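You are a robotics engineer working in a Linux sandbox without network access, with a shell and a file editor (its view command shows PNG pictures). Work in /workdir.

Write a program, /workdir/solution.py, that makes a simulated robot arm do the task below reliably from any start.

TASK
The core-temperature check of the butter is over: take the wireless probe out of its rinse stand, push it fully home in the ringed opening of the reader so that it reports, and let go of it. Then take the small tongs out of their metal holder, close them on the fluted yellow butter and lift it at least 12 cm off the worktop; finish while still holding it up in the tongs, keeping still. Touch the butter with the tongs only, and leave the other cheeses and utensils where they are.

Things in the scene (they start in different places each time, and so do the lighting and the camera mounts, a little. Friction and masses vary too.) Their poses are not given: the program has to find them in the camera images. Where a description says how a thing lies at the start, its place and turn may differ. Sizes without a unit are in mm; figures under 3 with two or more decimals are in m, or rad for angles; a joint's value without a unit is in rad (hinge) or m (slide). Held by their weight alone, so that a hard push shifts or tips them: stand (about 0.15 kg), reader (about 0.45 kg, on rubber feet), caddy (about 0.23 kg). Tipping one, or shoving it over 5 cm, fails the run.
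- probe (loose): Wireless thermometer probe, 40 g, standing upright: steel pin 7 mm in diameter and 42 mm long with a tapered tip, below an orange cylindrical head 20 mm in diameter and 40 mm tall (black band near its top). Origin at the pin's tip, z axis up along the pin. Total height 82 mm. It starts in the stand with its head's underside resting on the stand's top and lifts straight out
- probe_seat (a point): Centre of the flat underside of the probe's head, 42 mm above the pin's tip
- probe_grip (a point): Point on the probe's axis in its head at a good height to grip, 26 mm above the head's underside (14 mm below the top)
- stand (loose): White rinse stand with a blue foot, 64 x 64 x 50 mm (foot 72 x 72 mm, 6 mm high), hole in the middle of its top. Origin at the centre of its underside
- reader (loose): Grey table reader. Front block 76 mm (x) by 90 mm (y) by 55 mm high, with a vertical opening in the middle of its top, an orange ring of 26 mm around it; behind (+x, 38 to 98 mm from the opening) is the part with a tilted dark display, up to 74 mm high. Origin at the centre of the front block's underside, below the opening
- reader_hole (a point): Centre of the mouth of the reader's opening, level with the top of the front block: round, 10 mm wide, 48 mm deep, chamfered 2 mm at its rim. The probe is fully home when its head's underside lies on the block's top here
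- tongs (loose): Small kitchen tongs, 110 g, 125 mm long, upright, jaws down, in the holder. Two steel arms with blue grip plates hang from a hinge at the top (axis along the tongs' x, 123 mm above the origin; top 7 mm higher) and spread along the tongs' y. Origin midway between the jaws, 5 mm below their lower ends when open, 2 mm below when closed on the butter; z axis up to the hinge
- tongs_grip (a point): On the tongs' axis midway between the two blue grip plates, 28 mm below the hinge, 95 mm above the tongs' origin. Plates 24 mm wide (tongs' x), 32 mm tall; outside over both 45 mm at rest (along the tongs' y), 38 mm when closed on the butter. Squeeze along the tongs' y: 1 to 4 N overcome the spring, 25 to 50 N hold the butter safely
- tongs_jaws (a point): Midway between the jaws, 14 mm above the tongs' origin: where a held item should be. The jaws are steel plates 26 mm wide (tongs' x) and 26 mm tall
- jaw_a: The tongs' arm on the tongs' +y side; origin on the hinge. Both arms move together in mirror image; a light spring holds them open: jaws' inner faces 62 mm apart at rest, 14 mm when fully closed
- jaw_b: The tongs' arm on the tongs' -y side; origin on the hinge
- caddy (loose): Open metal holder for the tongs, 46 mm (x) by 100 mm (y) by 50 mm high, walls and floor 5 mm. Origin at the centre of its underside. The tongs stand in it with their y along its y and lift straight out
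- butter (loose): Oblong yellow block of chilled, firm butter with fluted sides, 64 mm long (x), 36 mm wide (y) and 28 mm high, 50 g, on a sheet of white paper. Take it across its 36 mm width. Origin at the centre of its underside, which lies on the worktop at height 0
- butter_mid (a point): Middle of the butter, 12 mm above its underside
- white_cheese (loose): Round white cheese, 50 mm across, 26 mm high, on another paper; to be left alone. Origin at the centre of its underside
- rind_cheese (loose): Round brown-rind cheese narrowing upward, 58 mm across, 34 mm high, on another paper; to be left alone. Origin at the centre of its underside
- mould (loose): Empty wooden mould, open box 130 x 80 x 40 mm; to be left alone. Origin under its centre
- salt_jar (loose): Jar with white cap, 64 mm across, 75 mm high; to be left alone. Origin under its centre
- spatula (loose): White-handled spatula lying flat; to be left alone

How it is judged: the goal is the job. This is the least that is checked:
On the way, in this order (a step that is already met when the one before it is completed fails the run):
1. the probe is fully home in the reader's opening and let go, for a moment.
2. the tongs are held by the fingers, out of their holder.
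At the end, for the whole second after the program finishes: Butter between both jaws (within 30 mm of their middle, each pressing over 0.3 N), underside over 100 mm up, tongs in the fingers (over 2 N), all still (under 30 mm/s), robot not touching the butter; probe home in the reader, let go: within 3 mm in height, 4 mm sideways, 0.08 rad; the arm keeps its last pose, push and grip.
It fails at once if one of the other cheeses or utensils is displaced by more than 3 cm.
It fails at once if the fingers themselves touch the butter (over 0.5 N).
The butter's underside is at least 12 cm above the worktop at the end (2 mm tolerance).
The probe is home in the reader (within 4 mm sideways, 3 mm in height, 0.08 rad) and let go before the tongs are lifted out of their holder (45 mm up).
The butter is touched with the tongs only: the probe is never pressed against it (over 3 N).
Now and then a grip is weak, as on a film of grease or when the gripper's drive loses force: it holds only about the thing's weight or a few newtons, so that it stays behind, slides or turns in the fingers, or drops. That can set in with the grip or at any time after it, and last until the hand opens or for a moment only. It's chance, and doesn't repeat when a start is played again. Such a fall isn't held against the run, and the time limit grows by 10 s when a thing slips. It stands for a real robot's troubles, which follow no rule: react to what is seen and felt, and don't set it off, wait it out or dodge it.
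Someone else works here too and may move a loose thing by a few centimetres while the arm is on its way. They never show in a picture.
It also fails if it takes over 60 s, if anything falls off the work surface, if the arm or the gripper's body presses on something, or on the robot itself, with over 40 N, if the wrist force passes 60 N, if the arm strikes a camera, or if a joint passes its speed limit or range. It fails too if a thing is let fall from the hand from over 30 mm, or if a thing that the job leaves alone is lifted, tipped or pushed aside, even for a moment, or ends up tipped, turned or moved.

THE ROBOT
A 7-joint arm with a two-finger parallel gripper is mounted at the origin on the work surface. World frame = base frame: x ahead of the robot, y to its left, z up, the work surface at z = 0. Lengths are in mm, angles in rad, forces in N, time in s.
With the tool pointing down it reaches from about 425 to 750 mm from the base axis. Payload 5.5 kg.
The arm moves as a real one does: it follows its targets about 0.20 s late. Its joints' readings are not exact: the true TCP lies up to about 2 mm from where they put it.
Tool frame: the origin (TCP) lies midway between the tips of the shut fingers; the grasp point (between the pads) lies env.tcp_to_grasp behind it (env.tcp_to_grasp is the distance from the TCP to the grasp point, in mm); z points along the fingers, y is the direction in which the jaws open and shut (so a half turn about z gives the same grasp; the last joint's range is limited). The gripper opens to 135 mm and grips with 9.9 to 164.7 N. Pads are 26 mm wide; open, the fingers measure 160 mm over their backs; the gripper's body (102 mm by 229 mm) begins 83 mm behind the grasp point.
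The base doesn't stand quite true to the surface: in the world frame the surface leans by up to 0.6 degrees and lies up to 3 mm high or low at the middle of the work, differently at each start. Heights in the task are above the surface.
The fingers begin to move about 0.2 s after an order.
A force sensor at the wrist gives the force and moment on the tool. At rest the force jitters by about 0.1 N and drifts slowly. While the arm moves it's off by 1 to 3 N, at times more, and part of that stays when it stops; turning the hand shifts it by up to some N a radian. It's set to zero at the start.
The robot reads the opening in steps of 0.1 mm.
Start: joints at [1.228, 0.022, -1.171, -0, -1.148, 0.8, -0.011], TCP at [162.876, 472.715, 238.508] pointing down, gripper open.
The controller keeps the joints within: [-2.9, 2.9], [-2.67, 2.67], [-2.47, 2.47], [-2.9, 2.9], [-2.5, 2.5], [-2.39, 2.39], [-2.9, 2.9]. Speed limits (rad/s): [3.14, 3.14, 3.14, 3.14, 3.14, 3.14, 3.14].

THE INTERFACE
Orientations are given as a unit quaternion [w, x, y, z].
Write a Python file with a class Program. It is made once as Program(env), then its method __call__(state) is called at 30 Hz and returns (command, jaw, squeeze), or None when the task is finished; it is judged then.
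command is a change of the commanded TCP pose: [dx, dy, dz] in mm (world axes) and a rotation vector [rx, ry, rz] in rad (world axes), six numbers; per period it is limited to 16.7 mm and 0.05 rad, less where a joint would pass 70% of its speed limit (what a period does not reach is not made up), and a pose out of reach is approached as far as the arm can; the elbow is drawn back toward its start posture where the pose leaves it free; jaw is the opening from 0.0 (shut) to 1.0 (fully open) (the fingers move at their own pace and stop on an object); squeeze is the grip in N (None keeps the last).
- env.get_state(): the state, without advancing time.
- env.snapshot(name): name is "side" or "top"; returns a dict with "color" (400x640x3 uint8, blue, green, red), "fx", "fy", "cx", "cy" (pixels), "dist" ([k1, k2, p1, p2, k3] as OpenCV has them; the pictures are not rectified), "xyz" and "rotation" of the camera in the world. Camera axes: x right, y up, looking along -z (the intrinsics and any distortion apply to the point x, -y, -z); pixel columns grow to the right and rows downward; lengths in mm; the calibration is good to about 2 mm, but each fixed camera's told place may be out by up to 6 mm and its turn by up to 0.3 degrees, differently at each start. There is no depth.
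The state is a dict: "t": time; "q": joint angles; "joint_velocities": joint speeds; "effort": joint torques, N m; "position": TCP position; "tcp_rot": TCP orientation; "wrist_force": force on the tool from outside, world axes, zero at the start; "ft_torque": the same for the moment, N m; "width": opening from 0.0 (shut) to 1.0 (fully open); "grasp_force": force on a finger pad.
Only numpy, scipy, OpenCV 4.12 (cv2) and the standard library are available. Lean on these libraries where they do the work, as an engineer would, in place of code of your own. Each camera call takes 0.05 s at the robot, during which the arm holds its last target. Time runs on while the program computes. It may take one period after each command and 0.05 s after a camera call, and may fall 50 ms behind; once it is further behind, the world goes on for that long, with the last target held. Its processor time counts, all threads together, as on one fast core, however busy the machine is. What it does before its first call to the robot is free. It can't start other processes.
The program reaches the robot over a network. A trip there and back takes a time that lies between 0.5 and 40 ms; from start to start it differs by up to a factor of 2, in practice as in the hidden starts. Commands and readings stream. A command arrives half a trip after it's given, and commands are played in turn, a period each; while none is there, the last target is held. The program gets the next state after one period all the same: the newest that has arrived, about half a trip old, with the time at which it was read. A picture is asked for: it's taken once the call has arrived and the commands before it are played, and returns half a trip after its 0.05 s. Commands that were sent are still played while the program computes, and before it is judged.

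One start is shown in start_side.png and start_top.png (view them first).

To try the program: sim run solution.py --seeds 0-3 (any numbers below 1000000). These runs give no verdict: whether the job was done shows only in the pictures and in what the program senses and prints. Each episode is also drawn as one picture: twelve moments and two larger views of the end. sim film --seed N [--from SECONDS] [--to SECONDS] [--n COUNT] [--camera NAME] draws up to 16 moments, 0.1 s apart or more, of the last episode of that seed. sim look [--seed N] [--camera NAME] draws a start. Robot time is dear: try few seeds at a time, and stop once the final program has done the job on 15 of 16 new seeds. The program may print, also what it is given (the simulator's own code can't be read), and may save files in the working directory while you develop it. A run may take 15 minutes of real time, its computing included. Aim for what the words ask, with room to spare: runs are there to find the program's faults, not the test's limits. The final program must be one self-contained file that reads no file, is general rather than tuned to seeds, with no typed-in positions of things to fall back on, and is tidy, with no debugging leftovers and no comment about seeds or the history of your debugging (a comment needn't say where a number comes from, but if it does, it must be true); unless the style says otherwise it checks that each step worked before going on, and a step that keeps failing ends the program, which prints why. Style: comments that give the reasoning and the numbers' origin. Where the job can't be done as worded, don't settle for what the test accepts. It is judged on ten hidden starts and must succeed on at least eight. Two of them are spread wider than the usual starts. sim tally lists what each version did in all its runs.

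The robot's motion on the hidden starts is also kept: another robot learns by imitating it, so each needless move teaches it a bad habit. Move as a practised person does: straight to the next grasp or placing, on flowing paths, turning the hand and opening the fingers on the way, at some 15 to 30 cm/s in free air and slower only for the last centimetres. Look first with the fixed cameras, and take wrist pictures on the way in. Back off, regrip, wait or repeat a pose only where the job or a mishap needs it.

View /workdir/start_side.png

View /workdir/start_top.png

```bash
cd /workdir; ls -la; sim --help; sim run --help; sim look --help; sim film --help; nproc; python3 -V
```

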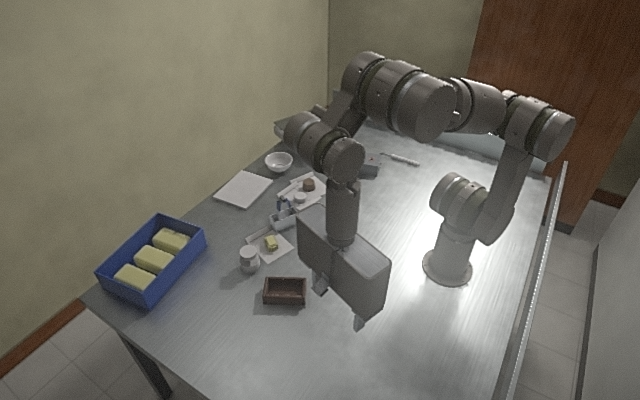

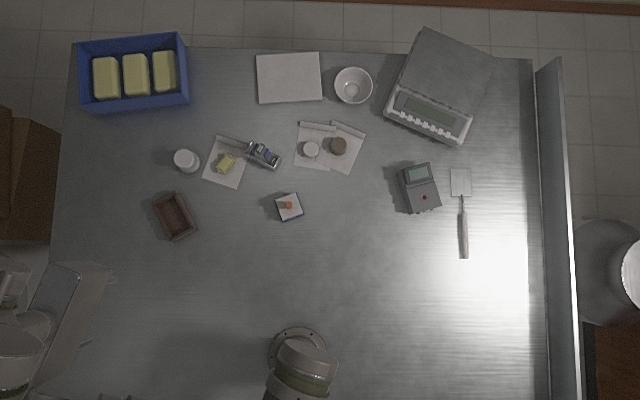

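```text
total 684
drwxr-xr-x  3 agent agent   4096 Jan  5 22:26 .
drwxr-xr-x 23 root  root    4096 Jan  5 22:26 ..
drwxr-xr-x  2 agent agent   4096 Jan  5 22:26 pics
-rw-r--r--  1 agent agent 353515 Jan  1  1970 start_side.png
-rw-r--r--  1 agent agent 328889 Jan  1  1970 start_top.png
usage: sim [-h] {run,look,film,tally} ...

positional arguments:
  {run,look,film,tally}

options:
  -h, --help            show this help message and exit
usage: sim run [-h] [--seeds SEEDS] [--film] program

positional arguments:
  program

options:
  -h, --help     show this help message and exit
  --seeds SEEDS
  --film
usage: sim look [-h] [--seed SEED] [--camera CAMERA]

options:
  -h, --help       show this help message and exit
  --seed SEED
  --camera CAMERA
usage: sim film [-h] [--seed SEED] [--from START] [--to STOP] [--n N]
                [--camera CAMERA]

options:
  -h, --help       show this help message and exit
  --seed SEED
  --from START
  --to STOP
  --n N
  --camera CAMERA
4
Python 3.13.15
```

```bash
cd /workdir; sim look --seed 1; sim look --seed 2 --camera top; ls -la pics; sim tally; python3 -c "
import cv2
for n,(a,b,c,d) in dict(top=(100,260,150,480),side=(140,320,200,440)).items():
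    im=cv2.imread(f'start_{n}.png')[a:b,c:d]; cv2.imwrite(f'/tmp/{n}.png',cv2.resize(im,None,fx=5,fy=5,interpolation=cv2.INTER_CUBIC))"
```

View /tmp/top.png

View /tmp/side.png

```text
picture: /workdir/pics/look_1.png
picture: /workdir/pics/look_2.png
total 696
drwxr-xr-x 2 agent agent   4096 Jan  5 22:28 .
drwxr-xr-x 3 agent agent   4096 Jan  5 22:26 ..
-rw-r--r-- 1 agent agent 364147 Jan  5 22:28 look_1.png
-rw-r--r-- 1 agent agent 336089 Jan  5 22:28 look_2.png
no runs yet
```

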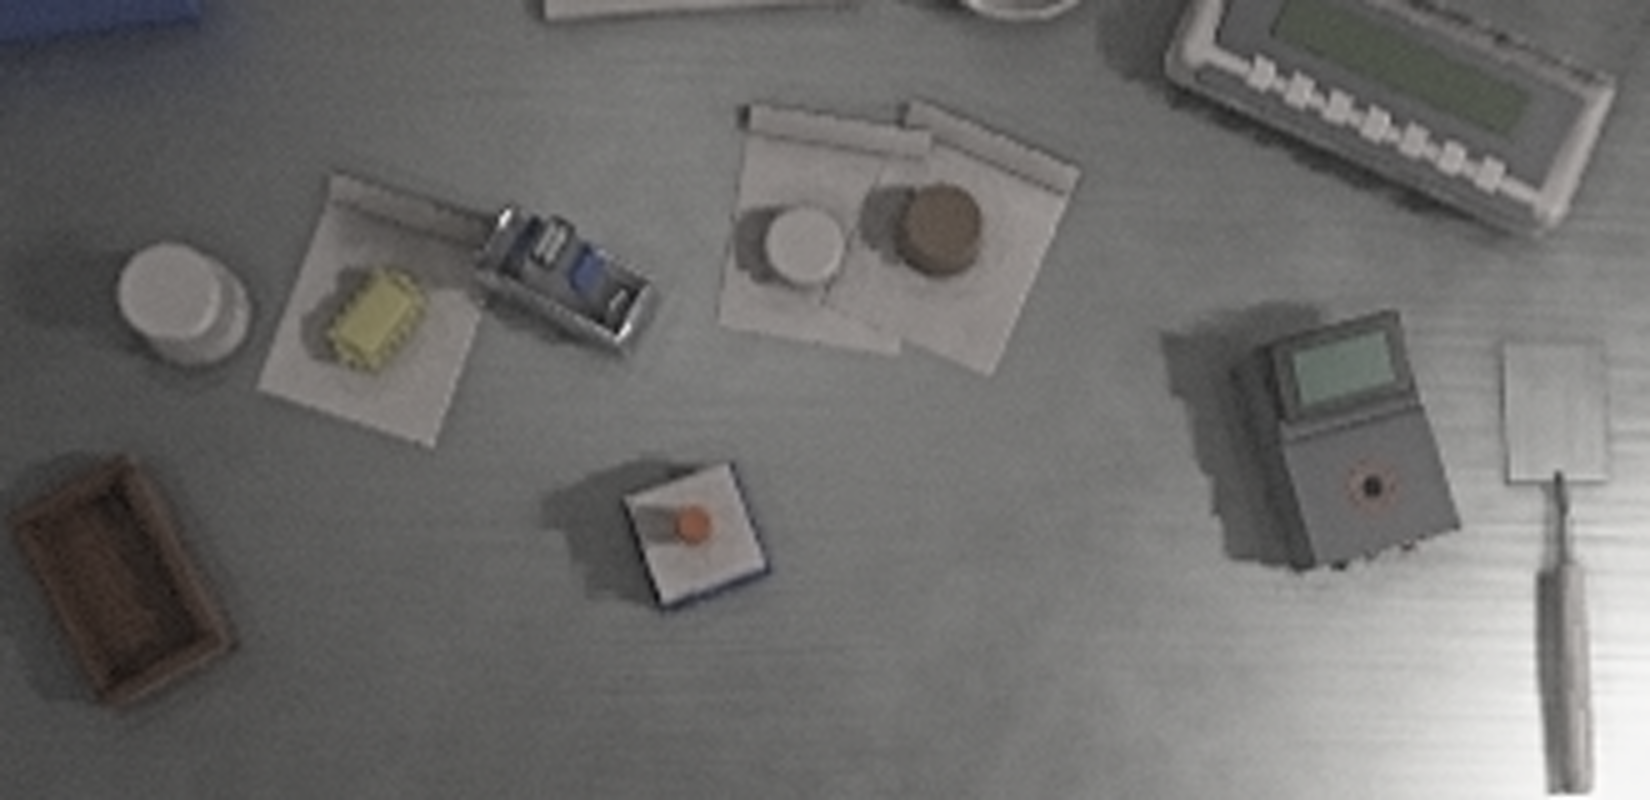

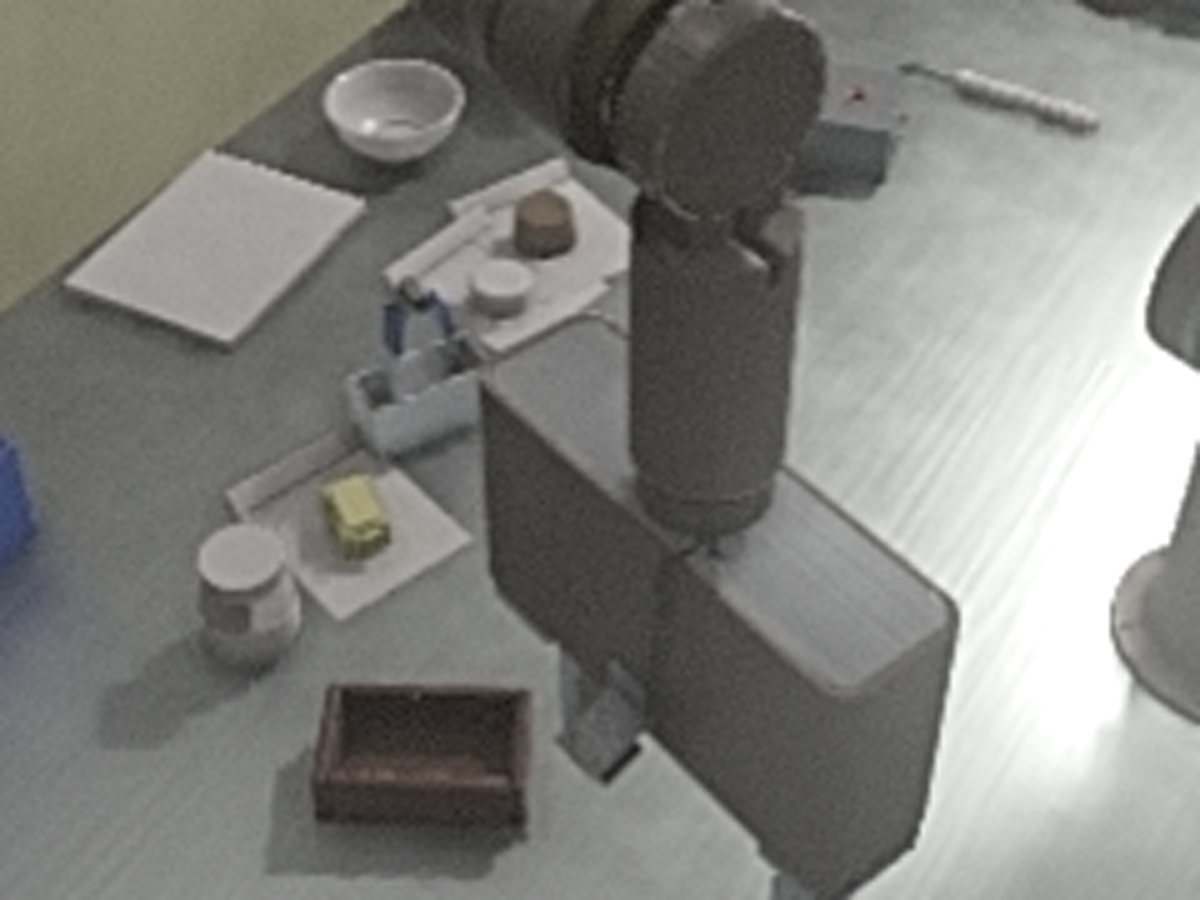

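```bash
cd /workdir; mkdir -p data; cat > cap.py <<'E'
import pickle, numpy as np, time
class Program:
    def __init__(s, env):
        s.env=env
    def __call__(s, st):
        e=s.env
        d=dict(state=st, top=[e.snapshot('top') for _ in range(2)], side=[e.snapshot('side') for _ in range(2)])
        print(e.tcp_to_grasp, st, e.get_state()['t'])
        for n in ('top','side'): print({k:v for k,v in d[n][0].items() if k!='color'})
        tag='%.3f'%d['top'][0]['xyz'][0]
        print('TAG',tag)
        pickle.dump(d,open(f'/workdir/data/cap_{tag}.pkl','wb'))
        return None
E
time sim run cap.py --seeds 0-3; ls data pics
```

View /workdir/pics/look_1.png

View /workdir/pics/look_2.png

```text
seed 0: ran (1.51 s)
  peaks (forces smoothed over 0.04 s; joint_speed as a share of its limit): {'wrist_N': 0.05, 'joint_speed': 0.0}
  printed:
    11.5 {'t': 0.0, 'q': array([ 1.22759480e+00,  2.29763428e-02, -1.17156232e+00,  7.59315288e-05,
           -1.14814645e+00,  8.00183593e-01, -1.13886557e-02]), 'joint_velocities': array([-1.09489403e-03, -4.78025534e-04, -7.10377030e-04, -7.37508491e-05,
            3.47531972e-04,  1.54751013e-03,  2.46525329e-04]), 'effort': array([-7.72545093e-02, -4.08420371e+01,  3.96882909e+01, -2.19986989e+00,
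            4.02805922e+00,  9.46761241e-03,  1.45483384e-02]), 'position': array([162.72879909, 472.40966617, 237.96803999]), 'tcp_rot': array([-5.43816736e-04, -5.80632672e-01,  8.14165396e-01, -3.35538761e-04]), 'wrist_force': array([0., 0., 0.]), 'ft_torque': array([-0.00256138, -0.0016568 , -0.00385272]), 'grasp_force': 0.0, 'width': 0.9998224326723884} 0.2083
    {'fx': 415.58905782416286, 'fy': 415.58905782416286, 'cx': 311.6258294992369, 'cy': 190.80753855363693, 'dist': array([-0.01876667,  0.        ,  0.        ,  0.        ,  0.        ]), 'xyz': array([ 328.88492582,  -29.13187965, 1269.07744512]), 'rotation': array([-0.70291897, -0.04732963,  0.0450197 ,  0.70826412])}
    {'fx': 395.3620978462928, 'fy': 395.3620978462928, 'cx': 324.06294186642725, 'cy': 193.58843178858163, 'dist': array([-0.07429884,  0.        ,  0.        ,  0.        ,  0.        ]), 'xyz': array([ -71.98693117,  939.46284734, 1033.74915605]), 'rotation': array([-0.24083507, -0.10548867,  0.40765684,  0.87446355])}
    TAG 328.885
seed 1: ran (1.51 s)
  peaks (forces smoothed over 0.04 s; joint_speed as a share of its limit): {'wrist_N': 0.05, 'joint_speed': 0.0}
  printed:
    11.5 {'t': 0.0, 'q': array([ 1.22760574e+00,  2.29817396e-02, -1.17157248e+00,  7.09387016e-05,
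           -1.14814907e+00,  8.00206131e-01, -1.14030855e-02]), 'joint_velocities': array([-8.16485048e-04, -1.20908414e-05,  9.32512209e-04,  9.03268007e-04,
            1.64756183e-03,  1.58221253e-03,  4.51914562e-04]), 'effort': array([-3.57367670e-01, -4.03845030e+01,  3.96546509e+01, -2.24657739e+00,
            4.12018688e+00, -2.91568598e-02,  1.43833893e-02]), 'position': array([162.72113867, 472.39689978, 237.96016886]), 'tcp_rot': array([-5.59199247e-04, -5.80642245e-01,  8.14158552e-01, -3.49073385e-04]), 'wrist_force': array([0., 0., 0.]), 'ft_torque': array([ 0.0038019 , -0.00869858,  0.00257356]), 'grasp_force': 0.0, 'width': 0.9998224326723884} 0.2083
    {'fx': 415.58905782416286, 'fy': 415.58905782416286, 'cx': 311.6258294992369, 'cy': 190.80753855363693, 'dist': array([-0.01876667,  0.        ,  0.        ,  0.        ,  0.        ]), 'xyz': array([ 321.82984285,  -10.7893644 , 1288.68460124]), 'rotation': array([-0.69841011, -0.04698383,  0.04582834,  0.71268198])}
    {'fx': 395.3620978462928, 'fy': 395.3620978462928, 'cx': 324.06294186642725, 'cy': 193.58843178858163, 'dist': array([-0.07429884,  0.        ,  0.        ,  0.        ,  0.        ]), 'xyz': array([ -63.96805482,  960.1014527 , 1043.90930089]), 'rotation': array([-0.22367854, -0.1081223 ,  0.40512724,  0.8798576 ])}
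    TAG 321.830
seed 2: ran (1.51 s)
  peaks (forces smoothed over 0.04 s; joint_speed as a share of its limit): {'wrist_N': 0.06, 'joint_speed': 0.0}
  printed:
    11.5 {'t': 0.0, 'q': array([ 1.22761137e+00,  2.29839374e-02, -1.17156783e+00,  7.49276173e-05,
           -1.14815116e+00,  8.00208383e-01, -1.13982347e-02]), 'joint_velocities': array([ 5.87755152e-04,  3.80756421e-04,  4.71727396e-04, -8.59888901e-04,
            5.15922783e-04, -3.21540183e-06,  1.63968191e-06]), 'effort': array([-1.00970591e-02, -4.09422384e+01,  3.96810676e+01, -2.18415589e+00,
            4.01410055e+00,  2.31618866e-02, -2.55600141e-03]), 'position': array([162.71642282, 472.3981085 , 237.96110362]), 'tcp_rot': array([-5.61028755e-04, -5.80643159e-01,  8.14157900e-01, -3.48091643e-04]), 'wrist_force': array([0., 0., 0.]), 'ft_torque': array([ 0.0009575 ,  0.00499532, -0.00272064]), 'grasp_force': 0.0, 'width': 0.9998224326723884} 0.2083
    {'fx': 415.58905782416286, 'fy': 415.58905782416286, 'cx': 311.6258294992369, 'cy': 190.80753855363693, 'dist': array([-0.01876667,  0.        ,  0.        ,  0.        ,  0.        ]), 'xyz': array([ 320.31534005,   -3.50714096, 1292.04594351]), 'rotation': array([ 0.71096251,  0.04200849, -0.05478754, -0.69983278])}
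    {'fx': 395.3620978462928, 'fy': 395.3620978462928, 'cx': 324.06294186642725, 'cy': 193.58843178858163, 'dist': array([-0.07429884,  0.        ,  0.        ,  0.        ,  0.        ]), 'xyz': array([ -78.19443442,  956.07759593, 1067.01812594]), 'rotation': array([-0.23660601, -0.11075015,  0.40430193,  0.87652265])}
    TAG 320.315
seed 3: ran (1.51 s)
  peaks (forces smoothed over 0.04 s; joint_speed as a share of its limit): {'wrist_N': 0.03, 'joint_speed': 0.0}
  printed:
    11.5 {'t': 0.0, 'q': array([ 1.22759944e+00,  2.29822663e-02, -1.17157520e+00,  7.00114503e-05,
           -1.14813360e+00,  8.00198848e-01, -1.13958632e-02]), 'joint_velocities': array([ 3.50635287e-05,  4.97870597e-04, -6.15825102e-04, -4.48408179e-04,
           -1.12843839e-04, -1.20004781e-03,  1.29753565e-04]), 'effort': array([ 3.73921890e-01, -5.31674216e+01,  3.96836593e+01, -2.07953978e+00,
            5.67103108e+00,  2.43514639e-02,  1.73011907e-02]), 'position': array([162.72790204, 472.40506396, 237.96008436]), 'tcp_rot': array([-5.50947129e-04, -5.80636604e-01,  8.14162583e-01, -3.43854516e-04]), 'wrist_force': array([0., 0., 0.]), 'ft_torque': array([-0.00253033, -0.00351762, -0.00537905]), 'grasp_force': 0.0, 'width': 0.9998224326723884} 0.2083
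    {'fx': 415.58905782416286, 'fy': 415.58905782416286, 'cx': 311.6258294992369, 'cy': 190.80753855363693, 'dist': array([-0.01876667,  0.        ,  0.        ,  0.        ,  0.        ]), 'xyz': array([ 322.79697512,  -15.05715635, 1289.91796805]), 'rotation': array([ 0.71391703,  0.04491749, -0.03697363, -0.69780931])}
    {'fx': 395.3620978462928, 'fy': 395.3620978462928, 'cx': 324.06294186642725, 'cy': 193.58843178858163, 'dist': array([-0.07429884,  0.        ,  0.        ,  0.        ,  0.        ]), 'xyz': array([-102.78223172,  966.10881424, 1021.13830494]), 'rotation': array([-0.2309476 , -0.11208808,  0.42108941,  0.86993286])}
    TAG 322.797
4 run
data:
cap_320.315.pkl
cap_321.830.pkl
cap_322.797.pkl
cap_328.885.pkl

pics:
look_1.png
look_2.png

real	0m4.053s
user	0m0.024s
sys	0m0.004s
```

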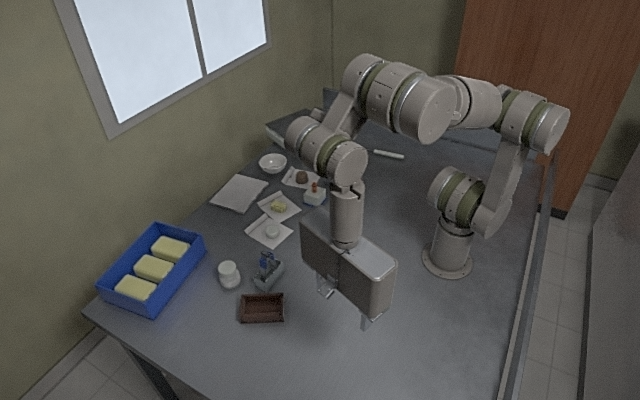

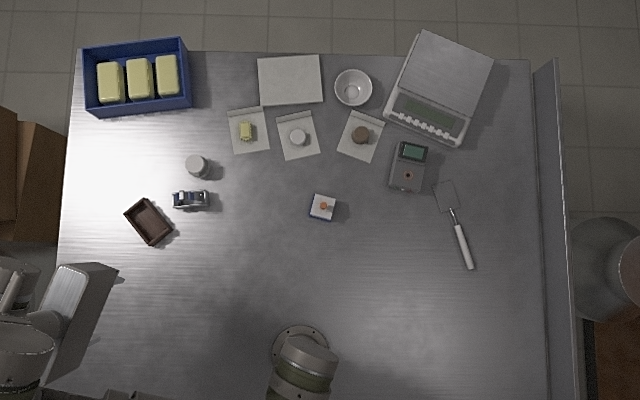

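```bash
cd /workdir; mkdir -p looks; for s in $(seq 0 39); do for c in top side; do sim look --seed $s --camera $c >/dev/null; mv pics/look_$s.png looks/${c}_$s.png; done; done
python3 -c "
import cv2,numpy as np
for k in range(2):
  ims=[cv2.resize(cv2.imread(f'looks/top_{s}.png')[70:280,110:510],None,fx=1.25,fy=1.25,interpolation=cv2.INTER_CUBIC) for s in range(20*k,20*k+20)]
  cv2.imwrite(f'/tmp/m{k}.png',np.vstack([np.hstack(ims[i:i+4]) for i in range(0,20,4)]))"
```

View /tmp/m0.png

View /tmp/m1.png

```text
mv: cannot stat 'pics/look_0.png': No such file or directory
mv: cannot stat 'pics/look_0.png': No such file or directory
mv: cannot stat 'pics/look_1.png': No such file or directory
mv: cannot stat 'pics/look_2.png': No such file or directory
mv: cannot stat 'pics/look_3.png': No such file or directory
mv: cannot stat 'pics/look_4.png': No such file or directory
mv: cannot stat 'pics/look_5.png': No such file or directory
mv: cannot stat 'pics/look_6.png': No such file or directory
mv: cannot stat 'pics/look_7.png': No such file or directory
mv: cannot stat 'pics/look_8.png': No such file or directory
mv: cannot stat 'pics/look_9.png': No such file or directory
mv: cannot stat 'pics/look_10.png': No such file or directory
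mv: cannot stat 'pics/look_11.png': No such file or directory
mv: cannot stat 'pics/look_12.png': No such file or directory
mv: cannot stat 'pics/look_13.png': No such file or directory
mv: cannot stat 'pics/look_14.png': No such file or directory
mv: cannot stat 'pics/look_15.png': No such file or directory
mv: cannot stat 'pics/look_16.png': No such file or directory
mv: cannot stat 'pics/look_17.png': No such file or directory
mv: cannot stat 'pics/look_18.png': No such file or directory
mv: cannot stat 'pics/look_19.png': No such file or directory
mv: cannot stat 'pics/look_20.png': No such file or directory
mv: cannot stat 'pics/look_21.png': No such file or directory
mv: cannot stat 'pics/look_22.png': No such file or directory
mv: cannot stat 'pics/look_23.png': No such file or directory
mv: cannot stat 'pics/look_24.png': No such file or directory
mv: cannot stat 'pics/look_25.png': No such file or directory
mv: cannot stat 'pics/look_26.png': No such file or directory
mv: cannot stat 'pics/look_27.png': No such file or directory
mv: cannot stat 'pics/look_28.png': No such file or directory
mv: cannot stat 'pics/look_29.png': No such file or directory
mv: cannot stat 'pics/look_30.png': No such file or directory
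mv: cannot stat 'pics/look_31.png': No such file or directory
mv: cannot stat 'pics/look_32.png': No such file or directory
mv: cannot stat 'pics/look_33.png': No such file or directory
mv: cannot stat 'pics/look_34.png': No such file or directory
mv: cannot stat 'pics/look_35.png': No such file or directory
mv: cannot stat 'pics/look_36.png': No such file or directory
mv: cannot stat 'pics/look_37.png': No such file or directory
mv: cannot stat 'pics/look_38.png': No such file or directory
mv: cannot stat 'pics/look_39.png': No such file or directory
[ WARN:0@0.007] global loadsave.cpp:275 findDecoder imread_('looks/top_0.png'): can't open/read file: check file path/integrity
Traceback (most recent call last):
  File "<string>", line 4, in <module>
    ims=[cv2.resize(cv2.imread(f'looks/top_{s}.png')[70:280,110:510],None,fx=1.25,fy=1.25,interpolation=cv2.INTER_CUBIC) for s in range(20*k,20*k+20)]
                    ~~~~~~~~~~~~~~~~~~~~~~~~~~~~~~~~^^^^^^^^^^^^^^^^
TypeError: 'NoneType' object is not subscriptable
```

```text
The path /tmp/m0.png does not exist. Please provide a valid path.
```

```text
The path /tmp/m1.png does not exist. Please provide a valid path.
```

```bash
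cd /workdir; ls pics looks | head -30; sim look --seed 5 --camera top; sim look --seed 5 --camera side;  sim tally
```

```text
looks:
top_1.png
top_10.png
top_11.png
top_12.png
top_13.png
top_14.png
top_15.png
top_16.png
top_17.png
top_18.png
top_19.png
top_2.png
top_20.png
top_21.png
top_22.png
top_23.png
top_24.png
top_25.png
top_26.png
top_27.png
top_28.png
top_29.png
top_3.png
top_30.png
top_31.png
top_32.png
top_33.png
top_34.png
top_35.png
picture: /workdir/pics/look_83.png
picture: /workdir/pics/look_84.png
version 1, cap.py: 4 runs, on seeds 0-3; peak wrist force 0 N, highest fall 0 mm, largest shift of a thing to be left alone 0 mm
The program as it stands hasn't run.
```

```bash
cd /workdir; for k in $(seq 1 39); do mv looks/top_$k.png pics/look_$k.png; done; for s in $(seq 0 39); do mv pics/look_$((3+2*s)).png looks/top_$s.png; mv pics/look_$((4+2*s)).png looks/side_$s.png; done
python3 -c "
import cv2,numpy as np
for k in range(2):
  ims=[cv2.resize(cv2.imread(f'looks/top_{s}.png')[70:280,110:510],None,fx=1.25,fy=1.25,interpolation=cv2.INTER_CUBIC) for s in range(20*k,20*k+20)]
  cv2.imwrite(f'/tmp/m{k}.png',np.vstack([np.hstack(ims[i:i+4]) for i in range(0,20,4)]))"
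```

View /tmp/m0.png

View /tmp/m1.png

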